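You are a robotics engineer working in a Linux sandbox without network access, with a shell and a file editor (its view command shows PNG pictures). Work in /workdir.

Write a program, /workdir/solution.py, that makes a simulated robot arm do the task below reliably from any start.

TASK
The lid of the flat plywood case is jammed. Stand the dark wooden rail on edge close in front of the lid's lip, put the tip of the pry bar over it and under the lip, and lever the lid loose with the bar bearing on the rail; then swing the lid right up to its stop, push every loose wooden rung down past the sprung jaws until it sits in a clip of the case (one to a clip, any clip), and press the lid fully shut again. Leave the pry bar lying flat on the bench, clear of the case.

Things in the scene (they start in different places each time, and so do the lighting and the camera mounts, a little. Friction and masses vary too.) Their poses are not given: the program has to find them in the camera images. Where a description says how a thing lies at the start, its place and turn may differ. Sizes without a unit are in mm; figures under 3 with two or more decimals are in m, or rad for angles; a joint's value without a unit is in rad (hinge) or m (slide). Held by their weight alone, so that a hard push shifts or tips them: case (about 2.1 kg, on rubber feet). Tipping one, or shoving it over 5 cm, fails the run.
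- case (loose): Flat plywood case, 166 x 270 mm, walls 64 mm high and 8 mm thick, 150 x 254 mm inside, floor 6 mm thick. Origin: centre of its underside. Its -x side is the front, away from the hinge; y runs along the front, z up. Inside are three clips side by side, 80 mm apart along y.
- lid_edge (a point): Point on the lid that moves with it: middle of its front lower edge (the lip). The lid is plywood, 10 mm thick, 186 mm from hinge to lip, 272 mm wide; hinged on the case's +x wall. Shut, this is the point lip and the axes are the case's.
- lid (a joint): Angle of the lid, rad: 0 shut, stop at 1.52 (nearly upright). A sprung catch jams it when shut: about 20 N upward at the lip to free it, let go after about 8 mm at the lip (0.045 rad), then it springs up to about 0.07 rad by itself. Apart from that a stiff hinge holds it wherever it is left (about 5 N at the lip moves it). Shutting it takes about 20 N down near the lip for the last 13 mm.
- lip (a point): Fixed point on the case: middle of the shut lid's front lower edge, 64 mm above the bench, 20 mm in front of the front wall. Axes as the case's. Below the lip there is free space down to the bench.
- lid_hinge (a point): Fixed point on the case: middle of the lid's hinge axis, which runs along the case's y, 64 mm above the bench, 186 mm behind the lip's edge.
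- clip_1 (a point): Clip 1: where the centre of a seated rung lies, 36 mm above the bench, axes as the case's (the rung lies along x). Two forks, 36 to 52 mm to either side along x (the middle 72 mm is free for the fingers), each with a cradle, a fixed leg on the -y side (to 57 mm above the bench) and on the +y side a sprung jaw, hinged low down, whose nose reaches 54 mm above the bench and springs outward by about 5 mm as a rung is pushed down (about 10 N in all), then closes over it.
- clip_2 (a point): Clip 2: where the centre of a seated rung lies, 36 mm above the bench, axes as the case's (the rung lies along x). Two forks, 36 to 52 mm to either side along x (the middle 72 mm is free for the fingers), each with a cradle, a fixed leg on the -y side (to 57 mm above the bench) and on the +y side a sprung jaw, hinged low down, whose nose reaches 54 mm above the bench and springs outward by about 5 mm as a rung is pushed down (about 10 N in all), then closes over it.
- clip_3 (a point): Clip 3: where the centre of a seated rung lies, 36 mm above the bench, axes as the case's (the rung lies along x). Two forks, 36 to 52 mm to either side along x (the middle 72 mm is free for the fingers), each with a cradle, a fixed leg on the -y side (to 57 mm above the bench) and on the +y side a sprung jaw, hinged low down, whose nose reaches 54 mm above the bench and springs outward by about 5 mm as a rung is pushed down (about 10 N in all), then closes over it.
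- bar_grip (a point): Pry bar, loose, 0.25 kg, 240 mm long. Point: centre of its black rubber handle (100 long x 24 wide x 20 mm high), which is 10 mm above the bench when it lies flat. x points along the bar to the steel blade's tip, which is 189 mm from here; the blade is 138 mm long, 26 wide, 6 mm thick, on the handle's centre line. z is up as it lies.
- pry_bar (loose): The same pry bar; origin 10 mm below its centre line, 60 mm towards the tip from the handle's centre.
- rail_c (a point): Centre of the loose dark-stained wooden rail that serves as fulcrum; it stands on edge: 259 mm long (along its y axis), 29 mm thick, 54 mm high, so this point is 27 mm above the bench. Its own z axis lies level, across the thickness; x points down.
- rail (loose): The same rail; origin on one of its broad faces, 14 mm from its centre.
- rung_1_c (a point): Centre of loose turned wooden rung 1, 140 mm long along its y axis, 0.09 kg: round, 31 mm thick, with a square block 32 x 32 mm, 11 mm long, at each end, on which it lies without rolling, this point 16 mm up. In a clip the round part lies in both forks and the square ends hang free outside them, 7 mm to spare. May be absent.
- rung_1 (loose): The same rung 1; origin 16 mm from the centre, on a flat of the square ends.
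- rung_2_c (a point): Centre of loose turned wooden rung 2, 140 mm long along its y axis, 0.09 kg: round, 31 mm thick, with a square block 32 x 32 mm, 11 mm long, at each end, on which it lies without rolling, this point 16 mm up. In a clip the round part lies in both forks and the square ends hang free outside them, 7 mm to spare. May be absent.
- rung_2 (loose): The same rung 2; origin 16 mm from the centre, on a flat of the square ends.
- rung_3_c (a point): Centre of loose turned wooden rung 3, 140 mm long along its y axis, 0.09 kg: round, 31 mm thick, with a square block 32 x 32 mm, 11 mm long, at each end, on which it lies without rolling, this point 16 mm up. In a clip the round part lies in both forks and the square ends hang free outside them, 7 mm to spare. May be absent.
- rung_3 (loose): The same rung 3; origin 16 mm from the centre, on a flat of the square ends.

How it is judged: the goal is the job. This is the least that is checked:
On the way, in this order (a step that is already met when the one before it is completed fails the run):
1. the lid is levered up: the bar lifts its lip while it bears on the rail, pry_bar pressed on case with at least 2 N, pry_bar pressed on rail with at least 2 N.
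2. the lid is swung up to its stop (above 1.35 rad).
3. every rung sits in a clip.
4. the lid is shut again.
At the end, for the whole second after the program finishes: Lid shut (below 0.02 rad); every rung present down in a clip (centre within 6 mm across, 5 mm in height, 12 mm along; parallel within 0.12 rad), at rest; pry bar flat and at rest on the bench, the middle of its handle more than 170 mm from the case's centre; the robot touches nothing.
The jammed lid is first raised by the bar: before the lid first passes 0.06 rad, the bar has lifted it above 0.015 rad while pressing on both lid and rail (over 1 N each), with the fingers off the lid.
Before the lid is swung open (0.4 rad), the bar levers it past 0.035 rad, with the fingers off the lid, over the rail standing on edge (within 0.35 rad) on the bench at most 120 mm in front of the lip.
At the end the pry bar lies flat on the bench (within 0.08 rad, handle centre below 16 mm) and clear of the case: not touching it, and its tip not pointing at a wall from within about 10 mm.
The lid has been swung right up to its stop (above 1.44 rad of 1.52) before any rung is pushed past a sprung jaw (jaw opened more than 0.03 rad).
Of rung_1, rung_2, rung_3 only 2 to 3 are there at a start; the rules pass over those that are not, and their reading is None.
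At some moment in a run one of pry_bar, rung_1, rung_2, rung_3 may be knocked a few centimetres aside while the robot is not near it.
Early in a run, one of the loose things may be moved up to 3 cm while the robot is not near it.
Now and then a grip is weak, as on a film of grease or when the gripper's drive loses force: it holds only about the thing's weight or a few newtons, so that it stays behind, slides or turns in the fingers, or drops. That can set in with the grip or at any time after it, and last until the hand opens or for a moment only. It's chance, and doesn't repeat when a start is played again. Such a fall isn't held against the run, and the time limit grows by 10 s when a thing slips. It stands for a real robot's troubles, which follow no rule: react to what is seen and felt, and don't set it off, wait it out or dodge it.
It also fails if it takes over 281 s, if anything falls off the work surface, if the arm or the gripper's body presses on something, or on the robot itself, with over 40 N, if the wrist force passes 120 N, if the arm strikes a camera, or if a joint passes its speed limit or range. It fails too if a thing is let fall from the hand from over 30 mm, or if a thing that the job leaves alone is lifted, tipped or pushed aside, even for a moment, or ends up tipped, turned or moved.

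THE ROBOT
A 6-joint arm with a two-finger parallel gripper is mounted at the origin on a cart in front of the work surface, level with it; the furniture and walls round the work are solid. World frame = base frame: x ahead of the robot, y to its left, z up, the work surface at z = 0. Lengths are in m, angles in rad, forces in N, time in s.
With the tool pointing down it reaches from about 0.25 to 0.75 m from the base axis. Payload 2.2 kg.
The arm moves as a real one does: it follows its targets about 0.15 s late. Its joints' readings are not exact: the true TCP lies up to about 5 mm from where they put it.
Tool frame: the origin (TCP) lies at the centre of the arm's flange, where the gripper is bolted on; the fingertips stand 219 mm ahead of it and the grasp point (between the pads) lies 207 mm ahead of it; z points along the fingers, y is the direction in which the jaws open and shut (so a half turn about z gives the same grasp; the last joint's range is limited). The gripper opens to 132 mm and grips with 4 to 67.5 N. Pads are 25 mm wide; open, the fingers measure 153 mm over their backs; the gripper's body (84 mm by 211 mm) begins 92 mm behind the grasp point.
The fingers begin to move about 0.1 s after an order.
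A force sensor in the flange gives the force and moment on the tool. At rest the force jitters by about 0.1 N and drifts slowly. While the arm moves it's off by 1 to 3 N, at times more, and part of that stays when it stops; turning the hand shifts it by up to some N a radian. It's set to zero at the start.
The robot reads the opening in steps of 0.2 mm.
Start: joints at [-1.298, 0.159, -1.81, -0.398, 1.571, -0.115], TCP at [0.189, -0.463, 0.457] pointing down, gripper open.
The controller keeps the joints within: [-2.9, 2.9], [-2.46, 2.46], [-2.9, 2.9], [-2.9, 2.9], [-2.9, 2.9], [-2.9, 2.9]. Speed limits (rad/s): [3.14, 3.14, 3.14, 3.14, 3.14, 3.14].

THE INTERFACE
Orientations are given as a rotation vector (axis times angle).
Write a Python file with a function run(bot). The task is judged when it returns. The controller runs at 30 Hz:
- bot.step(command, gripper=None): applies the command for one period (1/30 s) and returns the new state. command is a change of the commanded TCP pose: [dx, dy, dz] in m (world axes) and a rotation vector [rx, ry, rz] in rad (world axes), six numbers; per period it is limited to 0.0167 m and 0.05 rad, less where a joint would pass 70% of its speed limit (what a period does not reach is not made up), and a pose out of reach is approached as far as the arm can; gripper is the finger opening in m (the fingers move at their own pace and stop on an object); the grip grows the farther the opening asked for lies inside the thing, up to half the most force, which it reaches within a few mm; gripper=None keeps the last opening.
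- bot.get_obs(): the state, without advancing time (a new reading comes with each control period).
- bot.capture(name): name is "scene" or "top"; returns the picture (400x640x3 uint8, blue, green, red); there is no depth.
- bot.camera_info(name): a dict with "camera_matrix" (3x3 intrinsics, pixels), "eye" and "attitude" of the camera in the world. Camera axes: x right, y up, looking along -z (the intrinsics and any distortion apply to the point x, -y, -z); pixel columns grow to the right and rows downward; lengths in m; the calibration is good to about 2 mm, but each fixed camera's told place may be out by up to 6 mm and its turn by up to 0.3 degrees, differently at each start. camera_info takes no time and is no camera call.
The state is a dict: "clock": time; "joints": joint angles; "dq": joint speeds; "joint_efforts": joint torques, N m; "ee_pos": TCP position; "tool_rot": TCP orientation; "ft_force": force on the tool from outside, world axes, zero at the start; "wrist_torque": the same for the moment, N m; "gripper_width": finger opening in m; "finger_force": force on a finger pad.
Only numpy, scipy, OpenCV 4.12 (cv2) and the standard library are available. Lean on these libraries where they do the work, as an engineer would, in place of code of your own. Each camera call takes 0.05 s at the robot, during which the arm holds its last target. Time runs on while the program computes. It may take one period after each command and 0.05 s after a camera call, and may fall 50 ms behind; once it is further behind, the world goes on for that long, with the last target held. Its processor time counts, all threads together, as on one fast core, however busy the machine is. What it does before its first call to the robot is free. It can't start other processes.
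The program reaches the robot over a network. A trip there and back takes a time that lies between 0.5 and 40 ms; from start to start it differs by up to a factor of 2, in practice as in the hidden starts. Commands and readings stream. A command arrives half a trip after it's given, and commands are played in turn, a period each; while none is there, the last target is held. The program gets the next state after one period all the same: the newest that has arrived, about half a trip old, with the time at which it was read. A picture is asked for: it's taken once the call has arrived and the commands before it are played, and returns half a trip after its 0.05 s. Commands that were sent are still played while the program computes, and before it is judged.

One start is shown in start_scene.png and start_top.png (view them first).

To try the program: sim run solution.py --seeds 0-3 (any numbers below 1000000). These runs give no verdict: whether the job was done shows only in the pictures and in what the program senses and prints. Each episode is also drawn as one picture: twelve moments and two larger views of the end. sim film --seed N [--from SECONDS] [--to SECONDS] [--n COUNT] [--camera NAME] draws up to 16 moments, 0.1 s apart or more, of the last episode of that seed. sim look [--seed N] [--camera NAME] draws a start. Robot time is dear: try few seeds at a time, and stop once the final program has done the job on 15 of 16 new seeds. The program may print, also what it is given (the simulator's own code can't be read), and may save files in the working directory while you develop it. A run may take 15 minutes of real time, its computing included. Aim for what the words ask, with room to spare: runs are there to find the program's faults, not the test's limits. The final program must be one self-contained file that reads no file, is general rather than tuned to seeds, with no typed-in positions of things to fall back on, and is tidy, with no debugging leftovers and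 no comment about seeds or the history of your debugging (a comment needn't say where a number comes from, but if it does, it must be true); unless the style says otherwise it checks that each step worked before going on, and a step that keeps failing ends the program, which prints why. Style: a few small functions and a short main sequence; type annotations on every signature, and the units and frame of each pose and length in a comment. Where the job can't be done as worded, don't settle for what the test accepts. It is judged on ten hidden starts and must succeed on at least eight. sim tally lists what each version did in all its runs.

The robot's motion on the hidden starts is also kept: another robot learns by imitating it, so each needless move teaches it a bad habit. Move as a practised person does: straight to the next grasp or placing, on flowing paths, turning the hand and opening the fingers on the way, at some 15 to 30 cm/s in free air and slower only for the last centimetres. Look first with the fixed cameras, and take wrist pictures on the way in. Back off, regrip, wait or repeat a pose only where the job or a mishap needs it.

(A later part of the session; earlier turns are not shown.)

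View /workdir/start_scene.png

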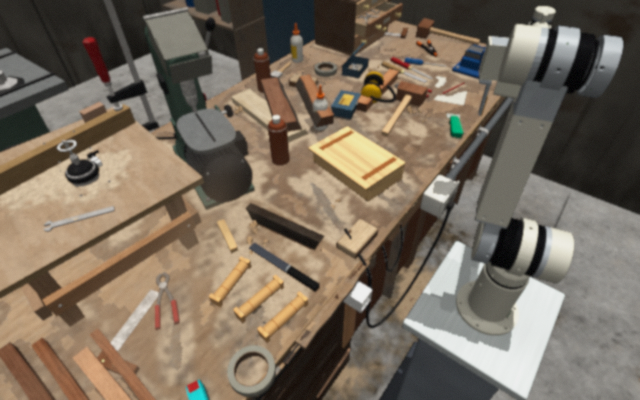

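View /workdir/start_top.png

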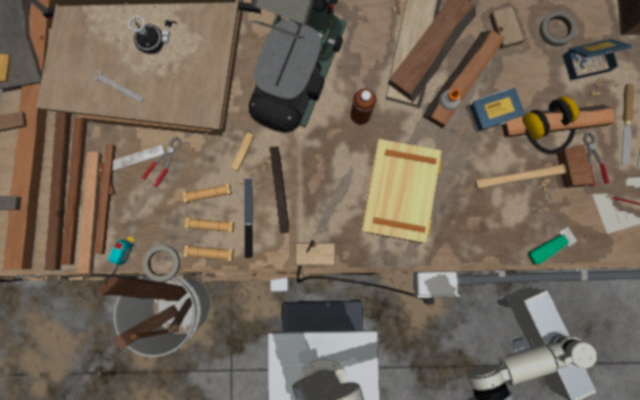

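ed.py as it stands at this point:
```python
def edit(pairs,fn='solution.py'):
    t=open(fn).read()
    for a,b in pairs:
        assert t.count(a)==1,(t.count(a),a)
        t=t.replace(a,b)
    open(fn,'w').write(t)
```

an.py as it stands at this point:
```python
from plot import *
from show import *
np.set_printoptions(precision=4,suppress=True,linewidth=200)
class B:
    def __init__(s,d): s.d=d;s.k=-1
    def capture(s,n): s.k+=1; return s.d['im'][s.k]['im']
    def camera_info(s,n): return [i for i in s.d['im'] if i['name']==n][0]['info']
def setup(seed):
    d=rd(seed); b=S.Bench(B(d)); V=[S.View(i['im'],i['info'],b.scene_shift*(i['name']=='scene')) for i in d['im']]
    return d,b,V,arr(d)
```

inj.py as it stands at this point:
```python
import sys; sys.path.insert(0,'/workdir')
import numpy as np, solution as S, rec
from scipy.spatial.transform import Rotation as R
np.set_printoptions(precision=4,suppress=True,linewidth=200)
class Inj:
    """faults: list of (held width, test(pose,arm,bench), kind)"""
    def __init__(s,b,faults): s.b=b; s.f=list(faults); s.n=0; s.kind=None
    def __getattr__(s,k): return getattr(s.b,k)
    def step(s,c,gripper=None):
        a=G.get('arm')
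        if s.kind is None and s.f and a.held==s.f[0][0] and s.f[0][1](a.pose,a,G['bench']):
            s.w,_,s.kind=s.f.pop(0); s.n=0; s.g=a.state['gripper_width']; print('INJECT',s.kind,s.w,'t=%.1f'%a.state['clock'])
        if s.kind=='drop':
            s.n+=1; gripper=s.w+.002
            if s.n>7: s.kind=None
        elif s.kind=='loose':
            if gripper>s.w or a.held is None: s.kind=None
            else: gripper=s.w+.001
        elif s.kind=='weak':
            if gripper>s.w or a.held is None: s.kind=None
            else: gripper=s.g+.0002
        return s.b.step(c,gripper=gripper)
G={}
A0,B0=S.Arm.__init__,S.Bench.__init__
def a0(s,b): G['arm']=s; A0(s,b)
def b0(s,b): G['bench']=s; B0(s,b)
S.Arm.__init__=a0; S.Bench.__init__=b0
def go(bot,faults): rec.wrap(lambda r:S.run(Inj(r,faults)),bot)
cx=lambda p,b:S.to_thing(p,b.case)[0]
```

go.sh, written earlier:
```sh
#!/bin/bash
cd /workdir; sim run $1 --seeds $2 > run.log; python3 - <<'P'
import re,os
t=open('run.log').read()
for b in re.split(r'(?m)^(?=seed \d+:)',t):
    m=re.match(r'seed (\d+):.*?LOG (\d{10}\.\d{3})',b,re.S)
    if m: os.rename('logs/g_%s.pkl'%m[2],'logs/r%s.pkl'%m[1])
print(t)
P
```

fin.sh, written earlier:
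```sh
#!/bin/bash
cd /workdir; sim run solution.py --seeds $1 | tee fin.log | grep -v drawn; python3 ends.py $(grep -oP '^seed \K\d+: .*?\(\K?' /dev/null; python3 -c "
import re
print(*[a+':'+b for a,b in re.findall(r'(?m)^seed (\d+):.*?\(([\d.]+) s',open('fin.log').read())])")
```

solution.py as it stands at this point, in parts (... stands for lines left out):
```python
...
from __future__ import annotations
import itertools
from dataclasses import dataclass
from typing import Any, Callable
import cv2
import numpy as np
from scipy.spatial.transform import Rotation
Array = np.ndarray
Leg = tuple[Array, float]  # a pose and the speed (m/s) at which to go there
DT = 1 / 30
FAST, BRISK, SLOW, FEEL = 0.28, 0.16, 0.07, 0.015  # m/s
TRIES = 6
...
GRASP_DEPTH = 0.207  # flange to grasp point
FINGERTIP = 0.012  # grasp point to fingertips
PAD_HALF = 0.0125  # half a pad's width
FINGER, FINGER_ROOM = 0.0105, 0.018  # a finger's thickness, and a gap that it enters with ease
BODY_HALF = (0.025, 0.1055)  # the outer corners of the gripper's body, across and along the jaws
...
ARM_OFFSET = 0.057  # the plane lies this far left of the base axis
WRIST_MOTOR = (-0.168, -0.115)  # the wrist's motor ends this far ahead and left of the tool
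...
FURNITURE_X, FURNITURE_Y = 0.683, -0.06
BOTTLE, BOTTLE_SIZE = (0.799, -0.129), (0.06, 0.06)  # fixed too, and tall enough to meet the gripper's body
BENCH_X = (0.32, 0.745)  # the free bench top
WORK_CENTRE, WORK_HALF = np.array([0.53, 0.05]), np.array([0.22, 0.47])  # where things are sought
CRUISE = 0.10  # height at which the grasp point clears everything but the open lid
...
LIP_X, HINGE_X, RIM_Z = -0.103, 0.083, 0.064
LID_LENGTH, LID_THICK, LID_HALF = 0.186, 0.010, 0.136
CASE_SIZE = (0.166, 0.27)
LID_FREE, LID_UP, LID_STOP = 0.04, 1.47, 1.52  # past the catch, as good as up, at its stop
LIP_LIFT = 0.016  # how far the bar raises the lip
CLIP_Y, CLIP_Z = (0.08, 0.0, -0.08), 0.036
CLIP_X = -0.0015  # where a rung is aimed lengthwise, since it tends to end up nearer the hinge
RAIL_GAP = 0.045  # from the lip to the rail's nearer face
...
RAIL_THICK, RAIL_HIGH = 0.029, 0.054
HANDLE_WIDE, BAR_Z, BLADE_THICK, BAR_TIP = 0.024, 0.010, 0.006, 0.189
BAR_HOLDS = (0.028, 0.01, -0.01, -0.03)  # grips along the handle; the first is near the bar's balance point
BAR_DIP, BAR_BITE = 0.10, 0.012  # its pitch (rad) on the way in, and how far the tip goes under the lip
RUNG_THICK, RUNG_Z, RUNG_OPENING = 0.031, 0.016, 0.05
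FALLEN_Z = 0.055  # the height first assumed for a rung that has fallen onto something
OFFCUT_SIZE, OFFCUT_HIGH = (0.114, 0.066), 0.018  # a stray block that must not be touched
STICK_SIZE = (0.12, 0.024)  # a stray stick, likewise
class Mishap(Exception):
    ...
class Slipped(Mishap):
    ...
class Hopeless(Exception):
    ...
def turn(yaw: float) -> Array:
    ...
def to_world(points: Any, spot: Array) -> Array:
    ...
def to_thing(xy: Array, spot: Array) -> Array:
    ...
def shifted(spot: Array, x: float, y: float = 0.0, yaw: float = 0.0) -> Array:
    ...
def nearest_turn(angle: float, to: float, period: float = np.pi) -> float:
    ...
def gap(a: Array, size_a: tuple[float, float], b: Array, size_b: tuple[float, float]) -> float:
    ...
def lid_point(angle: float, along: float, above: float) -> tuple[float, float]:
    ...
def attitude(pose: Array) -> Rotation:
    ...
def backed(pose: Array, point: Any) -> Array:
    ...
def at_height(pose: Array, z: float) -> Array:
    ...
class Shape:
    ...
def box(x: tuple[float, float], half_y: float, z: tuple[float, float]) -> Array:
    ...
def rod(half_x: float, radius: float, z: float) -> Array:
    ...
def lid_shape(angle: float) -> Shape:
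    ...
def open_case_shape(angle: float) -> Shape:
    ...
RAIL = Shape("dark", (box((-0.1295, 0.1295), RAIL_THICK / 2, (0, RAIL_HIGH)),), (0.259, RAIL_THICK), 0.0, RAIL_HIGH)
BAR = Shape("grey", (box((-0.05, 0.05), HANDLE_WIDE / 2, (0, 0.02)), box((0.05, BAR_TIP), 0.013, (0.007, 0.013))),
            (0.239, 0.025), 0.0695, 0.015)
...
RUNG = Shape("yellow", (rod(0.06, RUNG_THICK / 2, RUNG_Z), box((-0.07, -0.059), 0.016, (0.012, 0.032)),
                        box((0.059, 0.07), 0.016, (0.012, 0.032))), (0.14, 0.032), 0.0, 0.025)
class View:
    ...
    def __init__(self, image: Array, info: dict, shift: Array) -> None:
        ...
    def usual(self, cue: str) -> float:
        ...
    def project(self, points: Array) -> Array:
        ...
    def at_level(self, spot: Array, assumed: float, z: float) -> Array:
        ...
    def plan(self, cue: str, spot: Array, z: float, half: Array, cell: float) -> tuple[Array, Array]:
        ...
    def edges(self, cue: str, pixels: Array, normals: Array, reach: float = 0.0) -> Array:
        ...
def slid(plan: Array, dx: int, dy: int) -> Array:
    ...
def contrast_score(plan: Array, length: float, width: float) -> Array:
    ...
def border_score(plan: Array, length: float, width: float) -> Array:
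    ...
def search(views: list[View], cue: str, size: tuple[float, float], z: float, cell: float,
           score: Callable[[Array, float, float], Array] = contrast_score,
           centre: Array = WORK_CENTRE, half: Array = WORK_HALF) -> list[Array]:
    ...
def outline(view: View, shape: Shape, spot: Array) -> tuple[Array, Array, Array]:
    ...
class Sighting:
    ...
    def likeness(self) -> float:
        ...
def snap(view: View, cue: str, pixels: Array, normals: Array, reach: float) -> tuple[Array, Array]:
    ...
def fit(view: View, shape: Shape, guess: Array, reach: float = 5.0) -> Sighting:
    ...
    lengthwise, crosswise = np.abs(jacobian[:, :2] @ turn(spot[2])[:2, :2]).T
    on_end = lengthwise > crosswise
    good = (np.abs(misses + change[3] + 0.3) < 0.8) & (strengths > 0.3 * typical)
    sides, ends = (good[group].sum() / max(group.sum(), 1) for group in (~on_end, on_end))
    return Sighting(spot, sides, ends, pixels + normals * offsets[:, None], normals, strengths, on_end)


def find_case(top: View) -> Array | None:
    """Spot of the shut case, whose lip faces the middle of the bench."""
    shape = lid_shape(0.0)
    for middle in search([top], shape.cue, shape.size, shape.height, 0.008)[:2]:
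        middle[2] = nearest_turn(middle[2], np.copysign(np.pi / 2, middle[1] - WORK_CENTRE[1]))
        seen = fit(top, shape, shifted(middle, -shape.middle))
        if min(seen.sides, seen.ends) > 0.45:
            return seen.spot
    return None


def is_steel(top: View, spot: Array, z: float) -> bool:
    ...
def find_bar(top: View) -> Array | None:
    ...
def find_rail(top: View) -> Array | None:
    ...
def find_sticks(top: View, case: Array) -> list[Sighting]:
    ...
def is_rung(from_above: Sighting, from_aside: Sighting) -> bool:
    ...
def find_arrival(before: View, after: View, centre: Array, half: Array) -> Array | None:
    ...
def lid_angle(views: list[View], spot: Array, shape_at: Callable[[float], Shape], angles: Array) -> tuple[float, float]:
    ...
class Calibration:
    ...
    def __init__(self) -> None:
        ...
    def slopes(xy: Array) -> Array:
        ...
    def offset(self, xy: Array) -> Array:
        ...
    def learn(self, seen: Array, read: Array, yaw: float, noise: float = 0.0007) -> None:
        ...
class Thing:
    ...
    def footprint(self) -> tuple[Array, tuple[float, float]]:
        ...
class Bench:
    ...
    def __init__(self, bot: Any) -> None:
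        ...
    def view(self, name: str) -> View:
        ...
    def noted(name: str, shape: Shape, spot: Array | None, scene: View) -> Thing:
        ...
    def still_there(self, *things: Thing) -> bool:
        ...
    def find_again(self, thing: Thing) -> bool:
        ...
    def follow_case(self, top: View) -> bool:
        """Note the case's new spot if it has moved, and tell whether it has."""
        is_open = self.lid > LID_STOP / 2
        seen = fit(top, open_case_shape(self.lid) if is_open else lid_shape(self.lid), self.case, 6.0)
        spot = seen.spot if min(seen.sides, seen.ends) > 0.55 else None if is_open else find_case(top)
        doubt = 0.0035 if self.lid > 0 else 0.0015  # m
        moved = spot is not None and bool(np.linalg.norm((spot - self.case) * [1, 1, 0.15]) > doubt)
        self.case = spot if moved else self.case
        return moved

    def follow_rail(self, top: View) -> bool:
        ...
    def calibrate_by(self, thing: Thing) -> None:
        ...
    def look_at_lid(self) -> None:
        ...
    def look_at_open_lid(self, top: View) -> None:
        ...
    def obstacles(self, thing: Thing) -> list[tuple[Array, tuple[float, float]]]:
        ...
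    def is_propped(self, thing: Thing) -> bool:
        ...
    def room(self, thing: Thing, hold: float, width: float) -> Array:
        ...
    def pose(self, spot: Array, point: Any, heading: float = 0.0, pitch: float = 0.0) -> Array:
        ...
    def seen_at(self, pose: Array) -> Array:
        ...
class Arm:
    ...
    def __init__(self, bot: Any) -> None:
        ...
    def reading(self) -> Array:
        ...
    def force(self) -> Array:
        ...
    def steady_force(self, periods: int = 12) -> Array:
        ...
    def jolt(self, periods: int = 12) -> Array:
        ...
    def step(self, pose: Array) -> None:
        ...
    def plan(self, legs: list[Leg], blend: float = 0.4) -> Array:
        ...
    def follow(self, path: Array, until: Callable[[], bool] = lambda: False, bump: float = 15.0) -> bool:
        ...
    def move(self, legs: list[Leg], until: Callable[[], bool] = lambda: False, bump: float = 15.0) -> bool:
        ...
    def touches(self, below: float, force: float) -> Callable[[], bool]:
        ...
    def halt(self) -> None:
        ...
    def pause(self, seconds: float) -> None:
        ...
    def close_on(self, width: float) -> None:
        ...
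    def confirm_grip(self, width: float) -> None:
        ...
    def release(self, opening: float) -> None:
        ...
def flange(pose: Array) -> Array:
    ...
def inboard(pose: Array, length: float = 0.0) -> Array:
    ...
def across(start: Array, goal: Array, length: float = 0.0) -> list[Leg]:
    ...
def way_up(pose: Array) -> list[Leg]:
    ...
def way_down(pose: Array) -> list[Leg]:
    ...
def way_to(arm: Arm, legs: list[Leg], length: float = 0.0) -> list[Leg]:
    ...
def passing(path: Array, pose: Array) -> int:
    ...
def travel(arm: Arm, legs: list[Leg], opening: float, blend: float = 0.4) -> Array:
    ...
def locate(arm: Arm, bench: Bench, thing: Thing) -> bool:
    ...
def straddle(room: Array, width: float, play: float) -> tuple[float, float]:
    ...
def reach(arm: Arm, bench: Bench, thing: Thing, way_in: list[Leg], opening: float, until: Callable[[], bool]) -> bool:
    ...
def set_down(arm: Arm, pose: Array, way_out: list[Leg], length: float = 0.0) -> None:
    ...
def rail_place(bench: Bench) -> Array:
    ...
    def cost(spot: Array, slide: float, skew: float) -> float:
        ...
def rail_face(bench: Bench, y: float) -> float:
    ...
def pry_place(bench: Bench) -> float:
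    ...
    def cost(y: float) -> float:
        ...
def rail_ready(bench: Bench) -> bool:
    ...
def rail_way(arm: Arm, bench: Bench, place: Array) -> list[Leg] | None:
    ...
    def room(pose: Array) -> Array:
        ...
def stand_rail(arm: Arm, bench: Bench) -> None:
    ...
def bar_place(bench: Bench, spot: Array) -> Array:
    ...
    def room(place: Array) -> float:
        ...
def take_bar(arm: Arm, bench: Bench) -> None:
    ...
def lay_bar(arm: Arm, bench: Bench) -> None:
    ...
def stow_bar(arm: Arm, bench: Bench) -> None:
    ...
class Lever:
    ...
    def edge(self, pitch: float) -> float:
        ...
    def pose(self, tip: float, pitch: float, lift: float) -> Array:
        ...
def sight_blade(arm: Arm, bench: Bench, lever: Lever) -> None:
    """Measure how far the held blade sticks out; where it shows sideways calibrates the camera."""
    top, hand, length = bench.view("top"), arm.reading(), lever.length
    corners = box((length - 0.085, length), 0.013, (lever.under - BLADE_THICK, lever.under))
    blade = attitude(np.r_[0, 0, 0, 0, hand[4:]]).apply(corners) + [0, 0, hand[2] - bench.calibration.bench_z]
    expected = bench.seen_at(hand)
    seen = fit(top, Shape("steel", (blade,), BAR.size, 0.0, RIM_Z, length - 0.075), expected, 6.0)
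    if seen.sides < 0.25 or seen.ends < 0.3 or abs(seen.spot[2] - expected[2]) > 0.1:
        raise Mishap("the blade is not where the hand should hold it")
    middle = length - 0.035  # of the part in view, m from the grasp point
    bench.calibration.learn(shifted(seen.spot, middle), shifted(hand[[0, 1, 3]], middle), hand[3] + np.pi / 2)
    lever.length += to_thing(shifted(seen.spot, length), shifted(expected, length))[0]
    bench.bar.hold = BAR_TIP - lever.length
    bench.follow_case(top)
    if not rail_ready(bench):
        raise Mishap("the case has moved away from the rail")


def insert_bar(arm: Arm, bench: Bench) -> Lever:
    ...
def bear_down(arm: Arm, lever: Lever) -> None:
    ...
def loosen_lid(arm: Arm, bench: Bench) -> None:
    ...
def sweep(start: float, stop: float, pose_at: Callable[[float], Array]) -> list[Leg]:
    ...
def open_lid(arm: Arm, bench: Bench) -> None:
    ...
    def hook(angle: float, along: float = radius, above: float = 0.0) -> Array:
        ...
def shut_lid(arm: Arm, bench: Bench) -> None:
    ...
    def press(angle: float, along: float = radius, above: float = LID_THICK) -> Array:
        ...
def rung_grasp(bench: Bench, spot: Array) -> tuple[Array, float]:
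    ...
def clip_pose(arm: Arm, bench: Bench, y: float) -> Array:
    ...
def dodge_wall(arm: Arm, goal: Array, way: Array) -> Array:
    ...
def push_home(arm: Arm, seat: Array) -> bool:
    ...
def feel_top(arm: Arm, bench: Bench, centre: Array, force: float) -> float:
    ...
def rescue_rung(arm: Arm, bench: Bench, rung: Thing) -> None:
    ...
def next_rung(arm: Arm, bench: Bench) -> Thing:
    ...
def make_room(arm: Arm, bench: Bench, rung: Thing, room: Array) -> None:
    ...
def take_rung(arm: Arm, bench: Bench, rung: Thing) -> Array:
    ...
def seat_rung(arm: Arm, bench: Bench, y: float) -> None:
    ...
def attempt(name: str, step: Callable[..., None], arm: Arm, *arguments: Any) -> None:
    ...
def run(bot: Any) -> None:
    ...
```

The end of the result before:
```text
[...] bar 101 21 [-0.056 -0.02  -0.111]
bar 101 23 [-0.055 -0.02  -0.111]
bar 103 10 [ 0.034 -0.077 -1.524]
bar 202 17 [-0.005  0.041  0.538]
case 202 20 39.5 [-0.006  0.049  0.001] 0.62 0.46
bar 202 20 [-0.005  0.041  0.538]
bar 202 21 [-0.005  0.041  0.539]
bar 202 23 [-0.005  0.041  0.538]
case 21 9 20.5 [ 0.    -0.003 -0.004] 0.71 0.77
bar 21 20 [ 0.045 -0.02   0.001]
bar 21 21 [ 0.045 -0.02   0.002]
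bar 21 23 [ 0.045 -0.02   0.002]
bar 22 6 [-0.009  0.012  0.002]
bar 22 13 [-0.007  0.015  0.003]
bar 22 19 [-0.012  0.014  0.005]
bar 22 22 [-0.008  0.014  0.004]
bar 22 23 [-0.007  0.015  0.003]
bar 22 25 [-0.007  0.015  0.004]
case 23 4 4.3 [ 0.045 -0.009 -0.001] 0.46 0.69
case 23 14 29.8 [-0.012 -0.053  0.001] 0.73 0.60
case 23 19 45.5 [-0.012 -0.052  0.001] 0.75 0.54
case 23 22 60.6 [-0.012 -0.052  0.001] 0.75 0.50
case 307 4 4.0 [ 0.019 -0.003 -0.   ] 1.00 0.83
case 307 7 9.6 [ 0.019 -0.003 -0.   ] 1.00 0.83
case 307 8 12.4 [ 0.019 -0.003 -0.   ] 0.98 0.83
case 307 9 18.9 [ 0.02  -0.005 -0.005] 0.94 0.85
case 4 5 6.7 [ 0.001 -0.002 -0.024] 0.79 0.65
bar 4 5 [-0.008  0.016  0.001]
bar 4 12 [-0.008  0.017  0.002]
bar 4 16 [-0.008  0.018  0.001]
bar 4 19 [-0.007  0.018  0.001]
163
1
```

```bash
cd /workdir && python3 - <<'E'
from ed import edit
edit([
("""def find_case(top: View) -> Array | None:
    \"\"\"Spot of the shut case, whose lip faces the middle of the bench.\"\"\"""","""def find_case(top: View, share: float = 0.45) -> Array | None:
    \"\"\"Spot of the shut case, whose lip faces the middle of the bench, if a share of its outline shows.\"\"\""""),
("if min(seen.sides, seen.ends) > 0.45:","if min(seen.sides, seen.ends) > share:"),
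("None if is_open else find_case(top)\n","None if is_open else find_case(top, 0.62)\n"),
])
E
awk 'length>120' solution.py; md5sum solution.py; ./fin.sh 502,600-602
```

View /workdir/pics/a.png

```text
c9b90ef1840084b1876b516ca284675d  solution.py
seed 502: ran (78.06 s, 0.76 s of it while the program computed)
  peaks (forces smoothed over 0.04 s; joint_speed as a share of its limit): {'wrist_N': 41.47, 'joint_speed': 0.37}
  printed:
    loosening the lid: the blade is not where the hand should hold it
    seating a rung: the thing slipped out of the fingers
seed 600: ran (49.8 s, 0.54 s of it while the program computed)
  peaks (forces smoothed over 0.04 s; joint_speed as a share of its limit): {'wrist_N': 36.58, 'joint_speed': 0.45}
seed 601: ran (51.18 s, 0.41 s of it while the program computed)
  peaks (forces smoothed over 0.04 s; joint_speed as a share of its limit): {'wrist_N': 49.16, 'joint_speed': 0.38}
seed 602: ran (58.83 s, 0.55 s of it while the program computed)
  peaks (forces smoothed over 0.04 s; joint_speed as a share of its limit): {'wrist_N': 43.9, 'joint_speed': 0.49}
4 run
```

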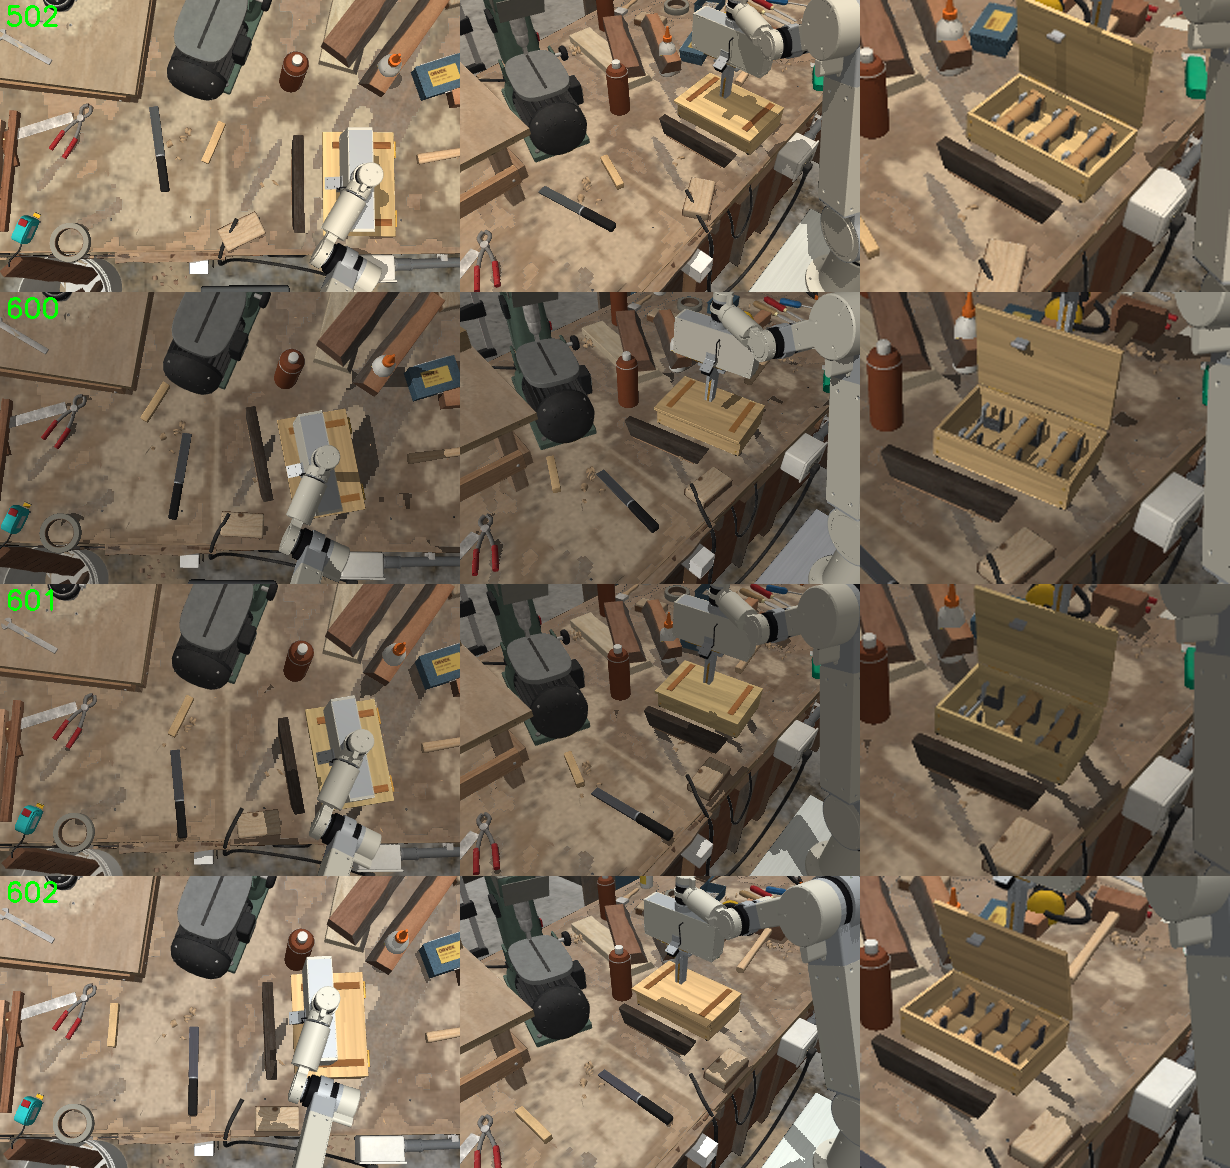

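```bash
cd /workdir && cat > t22.py <<'E'
from an import *
import glob,re
from solution import *
for f in sorted(glob.glob('logs/r*.pkl')):
    s=int(re.search(r'r(\d+)',f)[1]); d,b,V,A=setup(s)
    for k,i in enumerate(d['im']):
        j=min(i['k'],len(A['clock']))-1
        if i['name']=='top' and j>0 and A['eul'][j,1]>.09 and abs(A['gripper_width'][j]-.024)<.002:
            hand=np.r_[A['gp'][j],A['eul'][j,2],A['eul'][j,1],0]; c=box((.076,.161),.013,(-.001,.005)); bl=attitude(np.r_[0,0,0,0,hand[4:]]).apply(c)+[0,0,hand[2]+.003]
            out=[]
            for dy in (0,.06,-.06):
                x=fit(V[k],Shape('steel',(bl,),BAR.size,0,RIM_Z,.086),shifted(b.seen_at(hand),0,dy),6.); out.append('%.2f %.2f | %.3f %.3f'%(x.sides,x.ends,np.median(x.strengths[~x.on_end]),np.median(x.strengths[x.on_end])))
            print(s,k,'   '.join(out))
E
python3 t22.py
```

```text
100 8 0.88 1.00 | 0.111 0.104   0.38 1.00 | 0.009 0.026   0.34 0.50 | 0.014 0.026
101 8 0.66 1.00 | 0.177 0.197   0.38 0.75 | 0.011 0.020   0.25 0.50 | 0.017 0.011
102 8 0.84 1.00 | 0.138 0.159   0.44 1.00 | 0.011 0.015   0.38 1.00 | 0.006 0.015
103 8 0.72 1.00 | 0.201 0.196   0.38 0.50 | 0.024 0.032   0.25 0.00 | 0.001 0.000
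103 22 0.78 1.00 | 0.197 0.211   0.47 0.50 | 0.024 0.024   0.27 0.00 | 0.011 0.000
202 8 0.59 1.00 | 0.219 0.235   0.38 1.00 | 0.019 0.063   0.50 0.25 | 0.018 0.007
21 8 0.88 1.00 | 0.178 0.176   0.38 1.00 | 0.011 0.022   0.34 0.50 | 0.010 0.018
22 10 0.72 1.00 | 0.180 0.174   0.19 0.00 | 0.006 0.047   0.19 0.50 | 0.006 0.019
23 8 0.69 1.00 | 0.237 0.254   0.28 0.50 | 0.015 0.024   0.41 0.50 | 0.014 0.018
26 18 0.84 1.00 | 0.187 0.185   0.28 0.50 | 0.010 0.020   0.25 0.25 | 0.008 0.023
307 8 0.94 1.00 | 0.160 0.136   0.31 0.50 | 0.009 0.013   0.50 0.25 | 0.020 0.029
4 9 0.97 1.00 | 0.161 0.155   0.39 1.00 | 0.011 0.029   0.30 0.75 | 0.009 0.023
403 8 0.97 1.00 | 0.145 0.121   0.28 0.75 | 0.006 0.015   0.28 0.25 | 0.013 0.010
502 8 0.44 0.75 | 0.194 0.190   0.47 1.00 | 0.016 0.061   0.38 1.00 | 0.014 0.027
```

```bash
cd /workdir && python3 - <<'E'
from ed import edit
edit([
("""    if seen.sides < 0.25 or seen.ends < 0.3 or abs(seen.spot[2] - expected[2]) > 0.1:
""","""    faint = any(not group.any() or np.median(seen.strengths[group]) < 0.05 for group in (seen.on_end, ~seen.on_end))
    if faint or abs(seen.spot[2] - expected[2]) > 0.1:
"""),
])
E
awk 'length>120' solution.py; md5sum solution.py; ./fin.sh 700-703
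```

View /workdir/pics/a.png

```text
cb29527c4aa2426f293b7ed82390599e  solution.py
seed 700: ran (59.31 s, 0.56 s of it while the program computed)
  peaks (forces smoothed over 0.04 s; joint_speed as a share of its limit): {'wrist_N': 47.83, 'joint_speed': 0.43}
seed 701: ran (49.63 s, 0.48 s of it while the program computed)
  peaks (forces smoothed over 0.04 s; joint_speed as a share of its limit): {'wrist_N': 41.39, 'joint_speed': 0.41}
seed 702: ran (57.1 s, 0.55 s of it while the program computed)
  peaks (forces smoothed over 0.04 s; joint_speed as a share of its limit): {'wrist_N': 54.68, 'joint_speed': 0.41}
seed 703: ran (49.05 s, 0.51 s of it while the program computed)
  peaks (forces smoothed over 0.04 s; joint_speed as a share of its limit): {'wrist_N': 31.36, 'joint_speed': 0.38}
  printed:
    opening the lid: the lid is not at its stop
    opening the lid: the lid is not at its stop
    opening the lid: the lid is not at its stop
    opening the lid: the lid is not at its stop
    opening the lid: the lid is not at its stop
    opening the lid: the lid is not at its stop
    stopped: opening the lid failed 6 times
4 run
```

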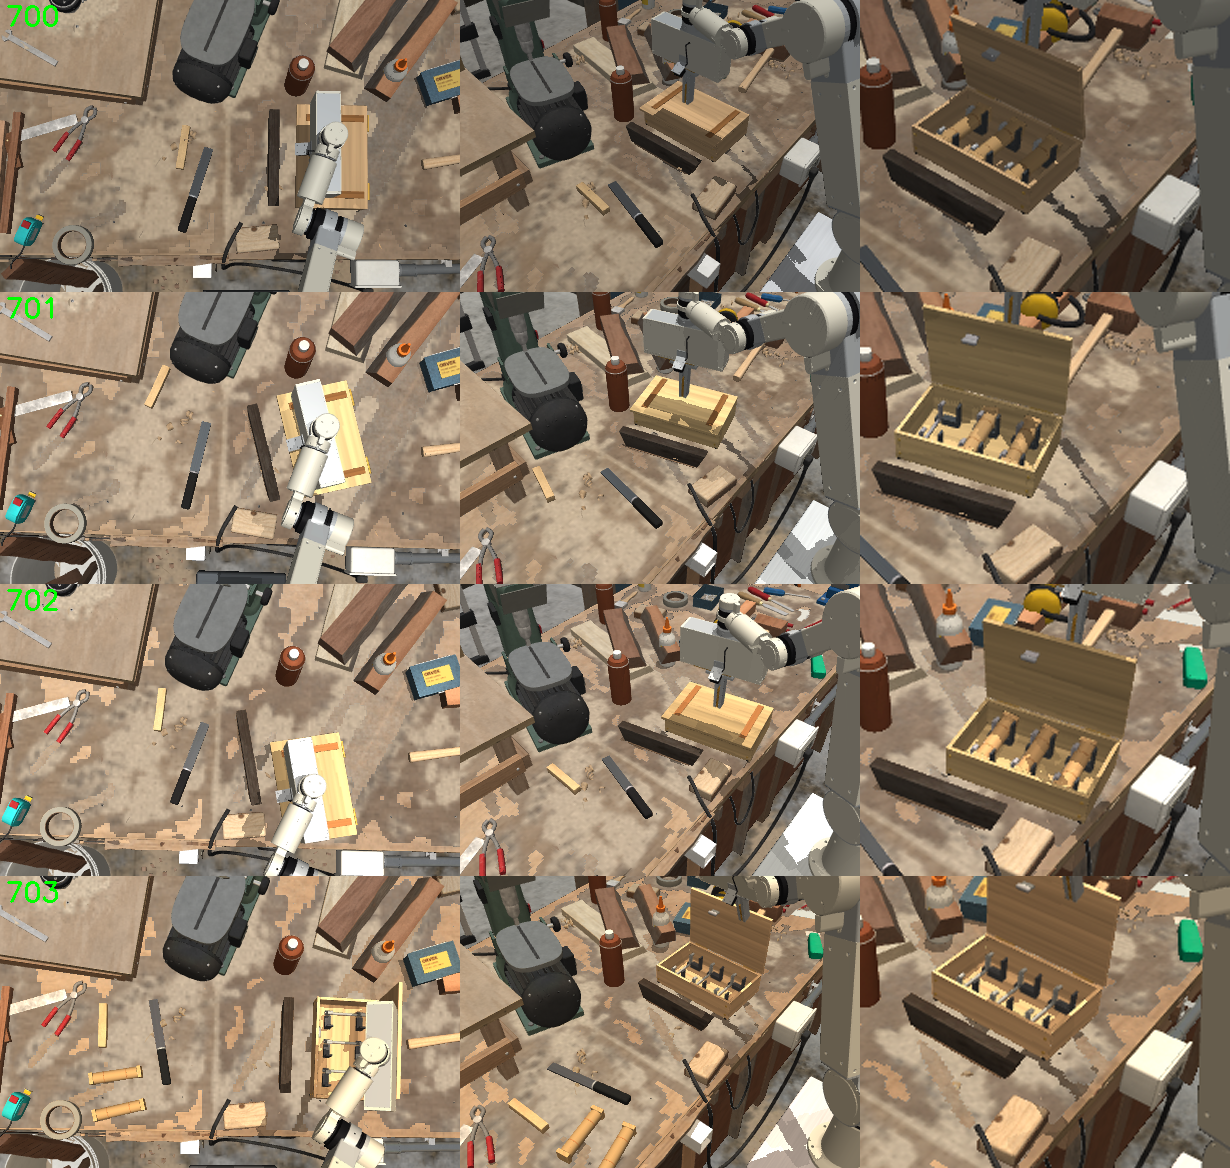

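```bash
cd /workdir && cat > f1.py <<'E'
import sys; sys.path.insert(0,'/workdir')
from inj import *
S.TRIES=1
def run(bot): go(bot,[])
E
./go.sh f1.py 703; cat > t23.py <<'E'
from an import *
import glob,re
from solution import *
np.set_printoptions(precision=3,linewidth=220); o=[]
for s in (703,21,100,101,102,103,202,22,23,4):
    d,b,V,A=setup(s)
    ks=[k for k,i in enumerate(d['im']) if i['name']=='top' and i['obs']['ee_pos'][2]>.4 and i['obs']['clock']>10]
    k=ks[0]; ang=np.arange(1.3,1.59,.02); sc=[lid_angle([V[k]],b.case,open_case_shape,np.array([a]))[1] for a in ang]; print(s,np.array(sc))
    j=d['im'][k]['k']; F=(A['ft_force'][j-20:j]-np.median(A['ft_force'][j-110:j-80],0))@turn(b.case[2]); print('   Fx',F[::2,0].round(1))
    if len(o)<4:
        im=d['im'][k]['im']; pts,_,ow=outline(V[k],open_case_shape(1.52),b.case); P=V[k].project(to_world(pts[ow==1],b.case)); c=P.mean(0).astype(int)-[15,0]
        cr=cv2.resize(im[c[1]-75:c[1]+75,c[0]-45:c[0]+45],None,fx=4,fy=4,interpolation=cv2.INTER_CUBIC)
        for p in P: cv2.circle(cr,tuple(((p-c+[45,75]+.5)*4).astype(int)),1,(255,0,0),-1)
        y=cv2.resize(np.clip(V[k].cues['yellow'][c[1]-75:c[1]+75,c[0]-45:c[0]+45]*330,0,255).astype(np.uint8),None,fx=4,fy=4)
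        o.append(np.vstack([cr,cv2.cvtColor(y,cv2.COLOR_GRAY2BGR)]))
cv2.imwrite('pics/a.png',np.hstack(o))
E
python3 t23.py
```

View /workdir/pics/a.png

```text
seed 703: ran (28.64 s, 0.49 s of it while the program computed)
  peaks (forces smoothed over 0.04 s; joint_speed as a share of its limit): {'wrist_N': 32.18, 'joint_speed': 0.39}
  printed:
    opening the lid: the lid is not at its stop
    stopped: opening the lid failed 1 times
    LOG 1799224334.494
seed 703 drawn, picture: /workdir/pics/film_104_703.png
1 run

703 [0.006 0.005 0.006 0.005 0.003 0.002 0.002 0.002 0.004 0.011 0.017 0.039 0.049 0.027 0.024]
   Fx [-5.6 -5.  -3.  -3.6 -3.2 -5.1 -4.8 -3.2 -4.  -6.7]
21 [0.003 0.003 0.    0.005 0.004 0.011 0.015 0.016 0.017 0.017 0.037 0.074 0.083 0.04  0.027]
   Fx [-4.1 -2.  -2.4 -3.7 -2.6 -2.6 -2.6 -3.2 -2.8 -5.5]
100 [0.003 0.004 0.006 0.008 0.012 0.01  0.01  0.005 0.005 0.011 0.056 0.103 0.068 0.028 0.019]
   Fx [-2.7 -1.4 -0.5 -2.2 -2.5 -2.2 -2.1 -2.7 -2.2 -3.6]
101 [0.008 0.008 0.007 0.007 0.009 0.012 0.016 0.018 0.019 0.02  0.063 0.112 0.069 0.031 0.026]
   Fx [-5.2 -3.8 -2.5 -3.2 -3.6 -2.8 -3.  -2.8 -2.3 -6.8]
102 [0.005 0.007 0.006 0.003 0.003 0.004 0.009 0.011 0.013 0.013 0.03  0.081 0.082 0.034 0.026]
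   Fx [-4.5 -3.  -3.6 -3.1 -2.7 -1.1 -3.8 -2.9 -2.6 -4.8]
103 [0.001 0.001 0.001 0.006 0.009 0.011 0.014 0.014 0.015 0.028 0.04  0.093 0.084 0.04  0.033]
   Fx [-3.5 -1.9 -2.4 -3.2 -2.6 -1.5 -2.3 -2.5 -2.  -1.5]
202 [0.005 0.008 0.005 0.004 0.007 0.011 0.013 0.013 0.015 0.015 0.035 0.088 0.09  0.038 0.028]
   Fx [-2.7 -1.9 -2.3 -2.3 -2.9 -3.  -3.  -2.3 -2.4 -5.9]
22 [0.001 0.001 0.001 0.002 0.003 0.009 0.011 0.012 0.014 0.02  0.038 0.084 0.077 0.032 0.027]
   Fx [-3.5 -3.5 -3.2 -3.  -0.9 -2.2 -3.9 -4.  -3.5 -4.3]
23 [0.004 0.005 0.002 0.003 0.005 0.007 0.011 0.019 0.023 0.034 0.07  0.135 0.092 0.039 0.03 ]
   Fx [-1.1 -1.4 -0.2 -1.2 -0.5 -1.5 -0.7 -1.1 -0.5 -1.4]
4 [0.002 0.004 0.008 0.012 0.022 0.022 0.022 0.02  0.021 0.021 0.051 0.116 0.08  0.03  0.017]
   Fx [-0.5 -1.5 -1.9 -1.6 -2.2 -2.3 -2.7 -4.7 -4.9 -5.2]
```

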